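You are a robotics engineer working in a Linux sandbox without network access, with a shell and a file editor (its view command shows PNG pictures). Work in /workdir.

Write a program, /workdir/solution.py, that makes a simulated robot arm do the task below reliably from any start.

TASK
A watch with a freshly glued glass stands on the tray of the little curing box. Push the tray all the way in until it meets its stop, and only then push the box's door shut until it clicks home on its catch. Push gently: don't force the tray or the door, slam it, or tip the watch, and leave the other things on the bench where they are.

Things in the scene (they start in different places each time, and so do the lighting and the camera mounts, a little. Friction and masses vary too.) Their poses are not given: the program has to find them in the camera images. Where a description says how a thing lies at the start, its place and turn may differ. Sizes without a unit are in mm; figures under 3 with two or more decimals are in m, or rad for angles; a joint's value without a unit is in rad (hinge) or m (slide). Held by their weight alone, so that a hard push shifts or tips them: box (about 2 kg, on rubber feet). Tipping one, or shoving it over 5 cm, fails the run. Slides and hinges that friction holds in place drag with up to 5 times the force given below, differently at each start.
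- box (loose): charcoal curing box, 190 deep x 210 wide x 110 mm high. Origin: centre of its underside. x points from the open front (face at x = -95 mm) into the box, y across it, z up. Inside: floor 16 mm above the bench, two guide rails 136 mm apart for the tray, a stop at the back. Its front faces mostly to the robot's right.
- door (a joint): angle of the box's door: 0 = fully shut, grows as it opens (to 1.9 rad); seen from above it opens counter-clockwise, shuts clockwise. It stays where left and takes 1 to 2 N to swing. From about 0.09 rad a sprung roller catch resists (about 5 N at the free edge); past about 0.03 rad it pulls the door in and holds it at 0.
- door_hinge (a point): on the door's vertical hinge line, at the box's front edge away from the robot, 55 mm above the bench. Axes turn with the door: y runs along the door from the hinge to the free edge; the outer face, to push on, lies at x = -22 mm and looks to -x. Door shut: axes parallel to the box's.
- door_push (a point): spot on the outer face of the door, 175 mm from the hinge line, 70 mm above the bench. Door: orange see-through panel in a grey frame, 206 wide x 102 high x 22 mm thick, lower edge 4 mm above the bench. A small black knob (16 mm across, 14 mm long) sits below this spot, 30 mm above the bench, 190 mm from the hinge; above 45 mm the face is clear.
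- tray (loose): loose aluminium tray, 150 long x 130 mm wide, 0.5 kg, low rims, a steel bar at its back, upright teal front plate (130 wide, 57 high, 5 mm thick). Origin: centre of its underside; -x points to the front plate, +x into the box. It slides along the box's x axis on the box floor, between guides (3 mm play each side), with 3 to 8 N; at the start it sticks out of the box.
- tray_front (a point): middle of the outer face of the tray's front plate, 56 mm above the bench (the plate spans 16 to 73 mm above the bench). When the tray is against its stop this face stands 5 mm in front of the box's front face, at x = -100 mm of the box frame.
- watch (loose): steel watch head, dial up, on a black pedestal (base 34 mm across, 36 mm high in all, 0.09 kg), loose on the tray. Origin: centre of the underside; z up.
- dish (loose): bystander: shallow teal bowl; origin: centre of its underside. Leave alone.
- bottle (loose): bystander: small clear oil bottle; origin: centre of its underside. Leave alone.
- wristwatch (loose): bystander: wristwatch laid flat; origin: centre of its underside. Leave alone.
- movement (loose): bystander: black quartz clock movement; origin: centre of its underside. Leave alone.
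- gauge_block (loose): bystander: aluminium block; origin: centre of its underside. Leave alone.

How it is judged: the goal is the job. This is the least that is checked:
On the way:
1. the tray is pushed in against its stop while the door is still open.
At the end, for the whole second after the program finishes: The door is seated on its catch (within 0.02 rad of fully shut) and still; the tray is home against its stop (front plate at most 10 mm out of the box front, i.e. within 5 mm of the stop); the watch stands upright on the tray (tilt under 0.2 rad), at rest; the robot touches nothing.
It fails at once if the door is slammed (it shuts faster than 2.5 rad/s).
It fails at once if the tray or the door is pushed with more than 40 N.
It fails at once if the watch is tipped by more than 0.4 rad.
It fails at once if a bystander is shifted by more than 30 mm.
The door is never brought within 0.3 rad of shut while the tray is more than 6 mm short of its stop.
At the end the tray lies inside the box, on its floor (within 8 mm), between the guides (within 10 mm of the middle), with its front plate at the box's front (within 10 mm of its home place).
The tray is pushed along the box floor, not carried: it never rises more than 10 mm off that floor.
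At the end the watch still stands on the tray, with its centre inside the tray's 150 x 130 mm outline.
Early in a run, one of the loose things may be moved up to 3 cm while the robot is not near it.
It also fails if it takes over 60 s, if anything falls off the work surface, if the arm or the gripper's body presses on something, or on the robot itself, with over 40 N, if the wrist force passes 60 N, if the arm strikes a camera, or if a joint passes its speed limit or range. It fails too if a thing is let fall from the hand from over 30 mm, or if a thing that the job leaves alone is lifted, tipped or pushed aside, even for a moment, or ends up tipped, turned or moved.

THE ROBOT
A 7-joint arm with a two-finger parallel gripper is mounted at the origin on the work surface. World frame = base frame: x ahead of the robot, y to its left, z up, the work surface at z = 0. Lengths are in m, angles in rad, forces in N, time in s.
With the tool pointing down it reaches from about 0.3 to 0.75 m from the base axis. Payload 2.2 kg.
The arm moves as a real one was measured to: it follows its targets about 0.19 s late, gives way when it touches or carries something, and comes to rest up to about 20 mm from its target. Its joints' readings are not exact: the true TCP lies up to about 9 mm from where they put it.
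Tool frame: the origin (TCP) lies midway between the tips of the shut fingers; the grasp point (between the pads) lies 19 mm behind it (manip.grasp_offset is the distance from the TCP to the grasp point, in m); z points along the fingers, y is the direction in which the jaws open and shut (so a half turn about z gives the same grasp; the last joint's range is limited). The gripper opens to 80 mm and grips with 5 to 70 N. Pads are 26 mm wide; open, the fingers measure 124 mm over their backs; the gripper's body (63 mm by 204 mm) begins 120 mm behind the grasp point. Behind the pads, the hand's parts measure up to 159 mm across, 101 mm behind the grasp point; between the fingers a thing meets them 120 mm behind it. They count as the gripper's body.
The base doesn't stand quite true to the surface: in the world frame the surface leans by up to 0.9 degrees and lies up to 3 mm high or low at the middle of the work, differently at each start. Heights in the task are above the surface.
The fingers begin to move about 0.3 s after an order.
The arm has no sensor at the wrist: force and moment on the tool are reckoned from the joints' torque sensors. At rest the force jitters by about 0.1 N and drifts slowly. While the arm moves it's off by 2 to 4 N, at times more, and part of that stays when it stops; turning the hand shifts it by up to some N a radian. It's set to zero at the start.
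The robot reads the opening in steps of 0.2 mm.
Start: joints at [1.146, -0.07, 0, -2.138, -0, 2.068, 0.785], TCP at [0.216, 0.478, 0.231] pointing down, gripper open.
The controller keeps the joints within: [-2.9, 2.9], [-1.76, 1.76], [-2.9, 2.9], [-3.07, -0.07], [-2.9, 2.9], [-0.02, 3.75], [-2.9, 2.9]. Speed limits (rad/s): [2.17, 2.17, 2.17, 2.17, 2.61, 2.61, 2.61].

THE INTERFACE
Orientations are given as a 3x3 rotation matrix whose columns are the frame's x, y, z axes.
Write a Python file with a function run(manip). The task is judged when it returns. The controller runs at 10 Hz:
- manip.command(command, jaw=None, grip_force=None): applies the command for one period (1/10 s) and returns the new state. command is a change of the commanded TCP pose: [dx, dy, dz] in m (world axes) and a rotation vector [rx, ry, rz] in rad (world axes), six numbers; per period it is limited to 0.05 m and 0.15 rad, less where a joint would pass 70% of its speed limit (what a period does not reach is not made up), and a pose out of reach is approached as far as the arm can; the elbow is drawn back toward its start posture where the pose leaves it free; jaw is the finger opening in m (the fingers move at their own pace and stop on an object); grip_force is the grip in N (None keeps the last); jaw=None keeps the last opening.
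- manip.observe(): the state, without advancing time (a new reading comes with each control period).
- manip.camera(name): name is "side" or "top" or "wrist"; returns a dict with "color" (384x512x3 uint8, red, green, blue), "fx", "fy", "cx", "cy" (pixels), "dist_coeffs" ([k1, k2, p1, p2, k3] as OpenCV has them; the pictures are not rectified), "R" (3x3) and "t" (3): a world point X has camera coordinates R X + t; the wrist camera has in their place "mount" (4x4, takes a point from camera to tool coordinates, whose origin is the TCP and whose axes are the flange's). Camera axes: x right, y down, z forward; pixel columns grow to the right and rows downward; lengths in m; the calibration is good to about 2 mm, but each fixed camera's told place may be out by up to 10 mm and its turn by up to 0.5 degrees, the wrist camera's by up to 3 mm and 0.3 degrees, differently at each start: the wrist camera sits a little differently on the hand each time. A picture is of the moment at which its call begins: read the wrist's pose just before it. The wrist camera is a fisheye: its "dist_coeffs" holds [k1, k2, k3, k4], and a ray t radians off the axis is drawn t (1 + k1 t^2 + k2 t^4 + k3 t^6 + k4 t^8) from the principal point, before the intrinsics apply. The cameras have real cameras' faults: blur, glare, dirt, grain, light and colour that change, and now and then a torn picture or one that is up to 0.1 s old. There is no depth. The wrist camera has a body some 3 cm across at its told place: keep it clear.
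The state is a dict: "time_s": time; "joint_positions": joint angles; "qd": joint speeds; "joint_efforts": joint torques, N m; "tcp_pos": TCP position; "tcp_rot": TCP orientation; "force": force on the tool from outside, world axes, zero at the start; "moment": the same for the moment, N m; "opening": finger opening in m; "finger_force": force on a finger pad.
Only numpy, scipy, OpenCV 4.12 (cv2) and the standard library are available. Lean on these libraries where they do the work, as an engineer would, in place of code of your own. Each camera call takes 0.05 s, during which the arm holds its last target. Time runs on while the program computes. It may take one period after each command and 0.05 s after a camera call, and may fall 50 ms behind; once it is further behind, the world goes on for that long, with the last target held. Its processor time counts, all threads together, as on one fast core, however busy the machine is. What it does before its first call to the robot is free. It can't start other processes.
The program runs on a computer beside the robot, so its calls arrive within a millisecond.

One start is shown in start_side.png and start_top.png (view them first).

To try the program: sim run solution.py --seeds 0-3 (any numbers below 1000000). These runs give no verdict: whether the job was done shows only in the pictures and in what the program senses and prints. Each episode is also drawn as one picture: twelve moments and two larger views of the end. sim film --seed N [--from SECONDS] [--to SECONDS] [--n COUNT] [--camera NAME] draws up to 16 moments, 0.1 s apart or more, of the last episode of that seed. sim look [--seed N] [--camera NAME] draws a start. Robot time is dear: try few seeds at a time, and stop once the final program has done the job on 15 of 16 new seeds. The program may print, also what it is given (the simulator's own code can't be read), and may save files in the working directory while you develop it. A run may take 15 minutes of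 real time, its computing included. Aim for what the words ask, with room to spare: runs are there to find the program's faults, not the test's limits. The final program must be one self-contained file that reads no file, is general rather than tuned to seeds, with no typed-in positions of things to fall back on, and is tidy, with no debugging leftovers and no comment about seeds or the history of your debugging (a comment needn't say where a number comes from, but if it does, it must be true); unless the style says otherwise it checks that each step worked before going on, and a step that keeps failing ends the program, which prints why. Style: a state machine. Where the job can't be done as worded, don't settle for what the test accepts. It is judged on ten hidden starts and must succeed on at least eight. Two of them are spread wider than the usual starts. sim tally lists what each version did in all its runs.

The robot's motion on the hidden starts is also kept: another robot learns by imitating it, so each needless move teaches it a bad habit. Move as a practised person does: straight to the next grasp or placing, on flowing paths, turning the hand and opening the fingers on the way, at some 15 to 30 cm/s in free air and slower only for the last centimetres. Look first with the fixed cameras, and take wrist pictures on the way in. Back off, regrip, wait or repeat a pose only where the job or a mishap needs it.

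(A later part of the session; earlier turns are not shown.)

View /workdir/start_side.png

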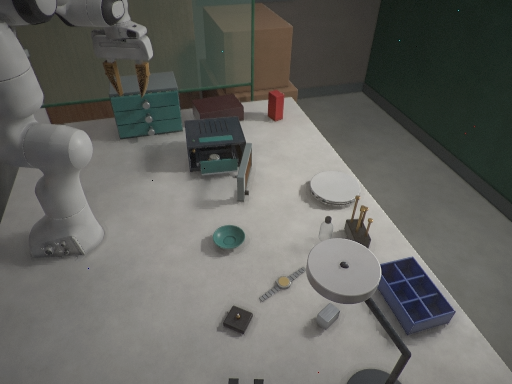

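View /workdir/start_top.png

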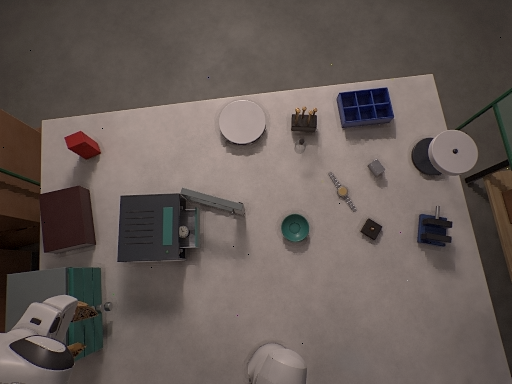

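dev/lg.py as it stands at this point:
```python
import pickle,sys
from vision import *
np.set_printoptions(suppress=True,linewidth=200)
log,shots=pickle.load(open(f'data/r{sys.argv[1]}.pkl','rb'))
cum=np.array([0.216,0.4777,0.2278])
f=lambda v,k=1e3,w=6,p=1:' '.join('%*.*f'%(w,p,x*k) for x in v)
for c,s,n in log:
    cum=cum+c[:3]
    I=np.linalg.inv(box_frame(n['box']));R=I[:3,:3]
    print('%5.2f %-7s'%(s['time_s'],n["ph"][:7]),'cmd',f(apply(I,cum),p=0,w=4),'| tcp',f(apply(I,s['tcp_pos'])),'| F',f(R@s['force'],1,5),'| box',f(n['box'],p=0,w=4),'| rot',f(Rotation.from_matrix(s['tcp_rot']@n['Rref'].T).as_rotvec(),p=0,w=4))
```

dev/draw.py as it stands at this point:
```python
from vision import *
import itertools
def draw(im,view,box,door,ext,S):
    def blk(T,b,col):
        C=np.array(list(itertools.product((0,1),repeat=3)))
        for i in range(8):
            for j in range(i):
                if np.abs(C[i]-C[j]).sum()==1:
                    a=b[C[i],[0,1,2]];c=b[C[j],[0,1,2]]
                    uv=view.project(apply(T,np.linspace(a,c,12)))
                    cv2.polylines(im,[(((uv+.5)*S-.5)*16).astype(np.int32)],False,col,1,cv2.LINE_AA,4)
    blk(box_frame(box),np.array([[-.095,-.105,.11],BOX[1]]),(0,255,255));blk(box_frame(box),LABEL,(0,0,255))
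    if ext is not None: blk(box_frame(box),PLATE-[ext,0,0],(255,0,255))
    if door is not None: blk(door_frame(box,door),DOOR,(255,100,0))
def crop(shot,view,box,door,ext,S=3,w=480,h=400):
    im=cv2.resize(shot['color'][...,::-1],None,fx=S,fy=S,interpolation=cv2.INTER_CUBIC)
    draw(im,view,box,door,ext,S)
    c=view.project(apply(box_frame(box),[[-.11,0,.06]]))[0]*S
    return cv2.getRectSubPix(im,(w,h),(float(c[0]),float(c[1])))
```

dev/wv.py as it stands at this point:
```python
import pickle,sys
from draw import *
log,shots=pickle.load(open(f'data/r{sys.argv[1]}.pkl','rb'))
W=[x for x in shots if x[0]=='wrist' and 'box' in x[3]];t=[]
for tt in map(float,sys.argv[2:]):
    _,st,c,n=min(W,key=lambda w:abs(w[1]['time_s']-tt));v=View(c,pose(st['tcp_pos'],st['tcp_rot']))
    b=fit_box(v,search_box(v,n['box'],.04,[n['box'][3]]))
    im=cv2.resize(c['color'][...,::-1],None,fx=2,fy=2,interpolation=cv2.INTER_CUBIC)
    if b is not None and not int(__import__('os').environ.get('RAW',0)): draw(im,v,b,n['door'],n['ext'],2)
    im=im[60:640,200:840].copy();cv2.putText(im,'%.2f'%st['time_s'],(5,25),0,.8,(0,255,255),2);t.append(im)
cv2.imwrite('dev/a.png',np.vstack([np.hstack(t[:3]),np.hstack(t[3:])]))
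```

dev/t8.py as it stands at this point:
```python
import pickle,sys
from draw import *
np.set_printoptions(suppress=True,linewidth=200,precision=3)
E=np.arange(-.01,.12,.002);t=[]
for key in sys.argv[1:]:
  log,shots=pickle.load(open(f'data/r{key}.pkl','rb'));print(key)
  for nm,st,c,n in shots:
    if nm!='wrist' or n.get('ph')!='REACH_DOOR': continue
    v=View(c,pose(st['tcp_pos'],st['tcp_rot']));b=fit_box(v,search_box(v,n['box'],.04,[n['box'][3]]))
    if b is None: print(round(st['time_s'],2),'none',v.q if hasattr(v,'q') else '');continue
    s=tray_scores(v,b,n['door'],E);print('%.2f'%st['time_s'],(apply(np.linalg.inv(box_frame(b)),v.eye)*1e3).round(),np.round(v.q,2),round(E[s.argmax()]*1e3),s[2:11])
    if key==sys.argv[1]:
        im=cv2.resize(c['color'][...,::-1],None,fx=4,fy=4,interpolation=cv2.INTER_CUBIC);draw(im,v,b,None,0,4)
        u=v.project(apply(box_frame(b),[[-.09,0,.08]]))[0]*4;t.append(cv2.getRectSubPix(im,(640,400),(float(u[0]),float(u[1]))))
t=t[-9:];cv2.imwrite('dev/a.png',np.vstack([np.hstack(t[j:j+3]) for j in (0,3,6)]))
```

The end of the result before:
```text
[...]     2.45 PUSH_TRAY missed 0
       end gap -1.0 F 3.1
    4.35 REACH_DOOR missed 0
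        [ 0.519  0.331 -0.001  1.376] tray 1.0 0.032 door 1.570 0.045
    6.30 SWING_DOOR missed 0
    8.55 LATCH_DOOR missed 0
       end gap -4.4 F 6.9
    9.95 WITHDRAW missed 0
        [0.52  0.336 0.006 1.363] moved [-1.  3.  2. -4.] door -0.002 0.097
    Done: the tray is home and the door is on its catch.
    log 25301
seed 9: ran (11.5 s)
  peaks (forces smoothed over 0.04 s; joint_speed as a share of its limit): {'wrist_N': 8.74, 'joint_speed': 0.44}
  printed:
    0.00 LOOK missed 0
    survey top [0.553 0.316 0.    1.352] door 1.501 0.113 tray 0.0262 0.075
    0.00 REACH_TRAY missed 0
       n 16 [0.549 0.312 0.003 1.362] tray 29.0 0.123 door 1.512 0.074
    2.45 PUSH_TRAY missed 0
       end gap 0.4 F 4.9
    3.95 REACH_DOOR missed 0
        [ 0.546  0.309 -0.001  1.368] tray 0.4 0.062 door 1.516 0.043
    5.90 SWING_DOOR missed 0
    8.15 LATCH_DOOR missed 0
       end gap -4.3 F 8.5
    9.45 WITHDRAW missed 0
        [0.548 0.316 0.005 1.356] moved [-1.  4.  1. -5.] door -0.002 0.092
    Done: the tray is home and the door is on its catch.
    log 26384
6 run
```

```bash
cd /workdir; python3 dev/lg.py 26384 | sed -n '14,200p' | cut -c1-110; python3 dev/lg.py 4265 | grep -E "LATCH|WITH"| cut -c1-110
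cat > dev/mv.py <<'E'
import pickle,sys
from draw import *
np.set_printoptions(suppress=True,precision=1)
for key in sys.argv[1:]:
    log,shots=pickle.load(open(f'data/r{key}.pkl','rb'));r=[]
    for nm,st,c,n in (shots[0],shots[-2]):
        v=View(c,pose(st['tcp_pos'],st['tcp_rot']));b=fit_box(v,search_box(v,[.5,.1,0],.45,np.radians(np.arange(15,166,7.5))) if not r else r[0]);r.append(b)
    F=np.array([np.linalg.norm(s['force']) for c,s,n in log]);ph=np.array([n['ph'] for c,s,n in log])
    print(key,'top-cam shift',None if r[1] is None else (r[1]-r[0])*1e3,{str(p):round(float(F[ph==p].max()),1) for p in dict.fromkeys(ph)})
E
python3 dev/mv.py 4265 6579 20456 94413 25301 26384 17257 6109; python3 dev/wv.py 20456 2 5 7 8.9 9.2 9.6
```

View /workdir/dev/a.png

```text
 2.15 REACH_T cmd -174   -1   49 | tcp -179.2   40.5   86.5 | F  -1.2  -0.6  -1.0 | box  550  313    4 1362 | 
 2.30 REACH_T cmd -164   -9   40 | tcp -178.6   18.5   65.3 | F  -0.5   0.9  -2.0 | box  549  313    4 1362 | 
 2.45 REACH_T cmd -159  -11   38 | tcp -171.9    5.3   48.5 | F   0.9   0.1  -1.3 | box  549  312    3 1362 | 
 2.55 PUSH_TR cmd -151  -12   38 | tcp -166.9    1.1   41.0 | F   0.3   0.7  -1.9 | box  549  312    3 1362 | 
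 2.65 PUSH_TR cmd -145  -12   38 | tcp -161.4   -1.0   37.4 | F   0.2   0.4  -1.5 | box  549  312    3 1362 | 
 2.75 PUSH_TR cmd -139  -12   38 | tcp -155.0   -2.3   36.8 | F  -0.5   0.7  -0.8 | box  549  312    3 1362 | 
 2.85 PUSH_TR cmd -133  -12   38 | tcp -148.3   -2.9   37.7 | F   0.5   0.0  -1.1 | box  549  312    3 1362 | 
 2.95 PUSH_TR cmd -127  -12   38 | tcp -141.7   -3.1   38.7 | F  -2.7   0.0  -1.6 | box  549  312    3 1362 | 
 3.05 PUSH_TR cmd -122  -12   38 | tcp -136.8   -2.8   38.5 | F  -1.2   0.1  -0.6 | box  549  312    3 1362 | 
 3.15 PUSH_TR cmd -117  -12   38 | tcp -131.6   -2.9   38.5 | F  -0.9  -0.0  -1.6 | box  549  312    3 1362 | 
 3.25 PUSH_TR cmd -114  -12   38 | tcp -126.4   -2.9   38.5 | F  -0.3   0.1  -1.7 | box  549  312    3 1362 | 
 3.35 PUSH_TR cmd -111  -12   38 | tcp -121.6   -2.9   38.4 | F  -1.5   0.3  -2.1 | box  549  312    3 1362 | 
 3.45 PUSH_TR cmd -109  -12   38 | tcp -117.9   -3.0   38.4 | F  -1.7  -0.3  -1.7 | box  549  312    3 1362 | 
 3.55 PUSH_TR cmd -107  -12   38 | tcp -115.3   -3.1   38.4 | F  -1.6  -0.8  -1.4 | box  549  312    3 1362 | 
 3.65 PUSH_TR cmd -105  -12   38 | tcp -113.6   -3.3   38.4 | F  -1.4  -0.4  -0.8 | box  549  312    3 1362 | 
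 3.75 PUSH_TR cmd -103  -12   38 | tcp -113.5   -3.4   38.2 | F  -2.8  -0.1  -0.4 | box  549  312    3 1362 | 
 3.85 PUSH_TR cmd -101  -12   38 | tcp -113.4   -3.5   38.0 | F  -4.0  -0.1  -0.3 | box  549  312    3 1362 | 
 3.95 PUSH_TR cmd  -99  -12   38 | tcp -113.2   -3.5   37.9 | F  -4.9   0.1   0.2 | box  549  312    3 1362 | 
 4.10 REACH_D cmd -125  -15   38 | tcp -113.0   -3.9   37.9 | F  -3.6   0.3   0.1 | box  549  312    3 1363 | 
 4.25 REACH_D cmd -140  -15   60 | tcp -118.1   -7.6   37.7 | F   0.8   0.3  -0.7 | box  549  312    3 1364 | 
 4.40 REACH_D cmd -156  -25   94 | tcp -131.5  -17.7   42.6 | F   0.6   1.6  -1.8 | box  549  312    3 1364 | 
 4.55 REACH_D cmd -174  -44  123 | tcp -146.3  -26.3   64.4 | F  -0.2  -0.1  -0.9 | box  549  312    3 1364 | 
 4.70 REACH_D cmd -194  -69  147 | tcp -161.8  -39.5   99.8 | F  -0.6   0.4  -1.3 | box  549  311    3 1364 | 
 4.85 REACH_D cmd -216  -98  159 | tcp -181.1  -59.1  132.5 | F   0.7   0.3  -0.3 | box  548  311    3 1364 | 
 5.00 REACH_D cmd -238 -130  158 | tcp -203.3  -82.1  155.3 | F  -0.2   1.1  -0.0 | box  549  311    3 1364 | 
 5.15 REACH_D cmd -259 -159  143 | tcp -225.1 -108.8  165.4 | F  -0.7   1.3   0.1 | box  549  311    2 1364 | 
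 5.30 REACH_D cmd -273 -177  114 | tcp -247.0 -138.4  157.4 | F  -0.7  -0.4   0.3 | box  549  310    2 1364 | 
 5.45 REACH_D cmd -278 -176   86 | tcp -270.3 -159.3  132.1 | F  -1.0  -0.9  -0.1 | box  549  310    0 1363 | 
 5.60 REACH_D cmd -278 -166   72 | tcp -283.0 -168.0   99.0 | F   0.1   0.6  -0.8 | box  548  310   -1 1363 | 
 5.75 REACH_D cmd -276 -158   69 | tcp -283.4 -167.2   74.0 | F  -0.1  -1.0  -2.4 | box  547  309   -1 1363 | 
 5.90 REACH_D cmd -274 -156   70 | tcp -279.0 -161.1   63.1 | F  -0.7   0.7  -2.6 | box  546  309   -1 1368 | 
 6.05 SWING_D cmd -276 -143   71 | tcp -275.3 -158.6   60.2 | F   0.7   0.7  -1.4 | box  546  309    0 1371 | 
 6.20 SWING_D cmd -277 -129   72 | tcp -273.7 -153.2   60.7 | F   0.5  -0.2  -1.8 | box  546  308    1 1374 | 
 6.35 SWING_D cmd -278 -112   73 | tcp -274.3 -142.4   62.4 | F  -1.0  -0.1  -1.7 | box  546  308    2 1375 | 
 6.50 SWING_D cmd -278  -92   74 | tcp -275.8 -128.0   64.0 | F   0.6  -4.4  -1.9 | box  546  308    2 1375 | 
 6.65 SWING_D cmd -274  -70   74 | tcp -276.1 -114.4   66.3 | F   0.3  -2.9  -0.6 | box  545  308    2 1376 | 
 6.80 SWING_D cmd -268  -47   75 | tcp -275.2  -96.0   67.9 | F  -0.7  -2.7  -1.0 | box  545  308    2 1376 | 
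 6.95 SWING_D cmd -259  -26   75 | tcp -271.6  -74.7   69.1 | F  -1.2  -2.6  -1.1 | box  545  310    1 1376 | 
 7.10 SWING_D cmd -247   -5   75 | tcp -263.7  -52.4   69.6 | F  -1.0  -3.8  -1.1 | box  544  311    1 1374 | 
 7.25 SWING_D cmd -233   13   75 | tcp -252.5  -30.1   70.4 | F  -0.6  -2.1  -1.0 | box  545  311    1 1373 | 
 7.40 SWING_D cmd -216   30   75 | tcp -238.9   -8.6   71.4 | F  -1.9  -2.2  -0.5 | box  545  312    2 1372 | 
 7.55 SWING_D cmd -198   44   75 | tcp -223.5   11.4   71.3 | F  -1.0  -1.9  -0.1 | box  545  312    2 1371 | 
 7.70 SWING_D cmd -178   57   75 | tcp -206.6   29.3   71.1 | F  -1.4  -2.2  -0.2 | box  546  313    3 1371 | 
 7.85 SWING_D cmd -157   66   76 | tcp -188.0   44.6   70.9 | F  -2.7  -1.7  -1.3 | box  546  313    3 1370 | 
 8.00 SWING_D cmd -142   71   76 | tcp -168.3   57.0   70.6 | F  -2.2  -0.7  -1.5 | box  547  313    4 1368 | 
 8.15 SWING_D cmd -132   74   76 | tcp -151.5   68.0   70.2 | F  -1.0   0.5  -0.8 | box  547  314    4 1367 | 
 8.25 LATCH_D cmd -128   74   76 | tcp -143.4   73.3   70.3 | F  -5.4  -1.4  -0.6 | box  547  314    4 1367 | 
 8.35 LATCH_D cmd -126   74   76 | tcp -141.8   74.4   70.4 | F  -6.2  -0.2  -0.7 | box  547  314    4 1367 | 
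 8.45 LATCH_D cmd -124   74   76 | tcp -141.8   74.3   70.4 | F  -6.1   0.1  -0.7 | box  547  314    4 1367 | 
 8.55 LATCH_D cmd -122   74   76 | tcp -141.7   74.3   70.4 | F  -6.8   0.3  -0.9 | box  547  314    4 1367 | 
 8.65 LATCH_D cmd -120   74   76 | tcp -141.1   74.5   70.5 | F  -6.0  -0.4  -2.8 | box  547  314    4 1367 | 
 8.75 LATCH_D cmd -118   74   76 | tcp -140.3   74.7   70.7 | F  -5.9  -1.1  -3.0 | box  547  314    4 1367 | 
 8.85 LATCH_D cmd -116   74   76 | tcp -138.3   75.1   70.9 | F  -4.5  -0.8  -2.8 | box  547  314    4 1367 | 
 8.95 LATCH_D cmd -114   74   76 | tcp -134.4   75.8   71.4 | F  -2.2   0.0  -2.6 | box  547  314    4 1367 | 
 9.05 LATCH_D cmd -112   74   76 | tcp -127.5   76.6   73.2 | F -10.3  -1.3  -3.7 | box  547  314    4 1367 | 
 9.15 LATCH_D cmd -110   74   76 | tcp -126.4   77.2   73.0 | F  -6.9   0.8   0.8 | box  547  314    4 1367 | 
 9.25 LATCH_D cmd -108   74   76 | tcp -126.4   77.2   73.1 | F  -6.9   1.2   0.9 | box  547  314    4 1367 | 
 9.35 LATCH_D cmd -106   74   76 | tcp -126.3   77.2   73.1 | F  -7.2   1.5   0.8 | box  547  314    4 1367 | 
 9.45 LATCH_D cmd -104   74   76 | tcp -126.2   77.2   73.1 | F  -8.5   1.6   1.4 | box  547  314    4 1367 | 
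 9.60 WITHDRA cmd -145   75   76 | tcp -126.7   77.4   72.8 | F  -8.6   1.1   1.5 | box  548  314    4 1366 | 
 9.75 WITHDRA cmd -166   74   76 | tcp -133.7   75.4   71.5 | F   0.9   1.1  -0.1 | box  548  315    5 1360 | 
 9.90 WITHDRA cmd -169   74   76 | tcp -150.9   73.2   69.4 | F  -0.4  -0.6  -0.7 | box  548  316    5 1358 | 
10.05 WITHDRA cmd -174   74   76 | tcp -163.8   72.4   69.9 | F  -0.5   0.6  -2.2 | box  548  316    5 1356 | 
 7.95 LATCH_D cmd -118   76   73 | tcp -141.2   69.3   73.2 | F  -3.1  -0.5   2.4 | box  514  368    6  918 | 
 8.05 LATCH_D cmd -116   76   73 | tcp -135.8   70.1   72.1 | F   0.7   0.1  -0.0 | box  514  368    6  918 | 
 8.15 LATCH_D cmd -114   76   73 | tcp -130.0   71.3   71.8 | F  -4.3  -0.8   1.7 | box  514  368    6  918 | 
 8.25 LATCH_D cmd -112   76   73 | tcp -130.2   71.5   70.8 | F  -3.8  -0.4   2.6 | box  514  368    6  918 | 
 8.35 LATCH_D cmd -110   76   73 | tcp -130.2   71.6   70.7 | F  -4.4  -0.6   2.1 | box  514  368    6  918 | 
 8.45 LATCH_D cmd -108   76   73 | tcp -130.2   71.6   70.7 | F  -5.2  -0.8   2.5 | box  514  368    6  918 | 
 8.55 LATCH_D cmd -106   76   73 | tcp -130.3   71.7   70.8 | F  -6.0  -1.3   2.8 | box  514  368    6  918 | 
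 8.70 WITHDRA cmd -148   70   71 | tcp -130.7   72.0   70.8 | F  -5.5  -0.7   3.4 | box  514  368    6  917 | 
 8.85 WITHDRA cmd -167   70   71 | tcp -136.4   70.5   67.8 | F   1.5  -0.5  -0.3 | box  515  368    6  917 | 
 9.00 WITHDRA cmd -170   70   71 | tcp -152.6   68.6   63.7 | F   1.4  -0.4  -0.9 | box  515  367    6  916 | 
 9.15 WITHDRA cmd -174   70   72 | tcp -164.2   69.0   64.8 | F   2.0   0.1   0.8 | box  515  367    6  916 | 
4265 top-cam shift None {'REACH_TRAY': 2.6, 'PUSH_TRAY': 5.2, 'REACH_DOOR': 5.2, 'SWING_DOOR': 4.0, 'LATCH_DOOR': 6.8, 'WITHDRAW': 6.6}
6579 top-cam shift None {'REACH_TRAY': 2.6, 'PUSH_TRAY': 7.0, 'REACH_DOOR': 6.9, 'SWING_DOOR': 4.8, 'LATCH_DOOR': 7.3, 'WITHDRAW': 7.0}
20456 top-cam shift None {'REACH_TRAY': 1.7, 'PUSH_TRAY': 7.3, 'REACH_DOOR': 7.2, 'SWING_DOOR': 3.5, 'LATCH_DOOR': 7.8, 'WITHDRAW': 7.3}
94413 top-cam shift None {'REACH_TRAY': 2.3, 'PUSH_TRAY': 6.0, 'REACH_DOOR': 5.5, 'SWING_DOOR': 3.4, 'LATCH_DOOR': 8.5, 'WITHDRAW': 8.0}
25301 top-cam shift None {'REACH_TRAY': 2.7, 'PUSH_TRAY': 3.3, 'REACH_DOOR': 3.0, 'SWING_DOOR': 4.4, 'LATCH_DOOR': 7.2, 'WITHDRAW': 6.9}
26384 top-cam shift None {'REACH_TRAY': 2.3, 'PUSH_TRAY': 4.9, 'REACH_DOOR': 3.6, 'SWING_DOOR': 4.8, 'LATCH_DOOR': 11.0, 'WITHDRAW': 8.8}
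17257 top-cam shift None {'REACH_TRAY': 2.5, 'PUSH_TRAY': 4.0, 'REACH_DOOR': 3.5, 'SWING_DOOR': 4.9, 'LATCH_DOOR': 5.1, 'WITHDRAW': 5.1}
6109 top-cam shift [0.1 0.7 0.  0.1] {'REACH_TRAY': 2.3, 'PUSH_TRAY': 5.7, 'REACH_DOOR': 5.2, 'SWING_DOOR': 3.0, 'LATCH_DOOR': 7.1, 'WITHDRAW': 7.3}
```

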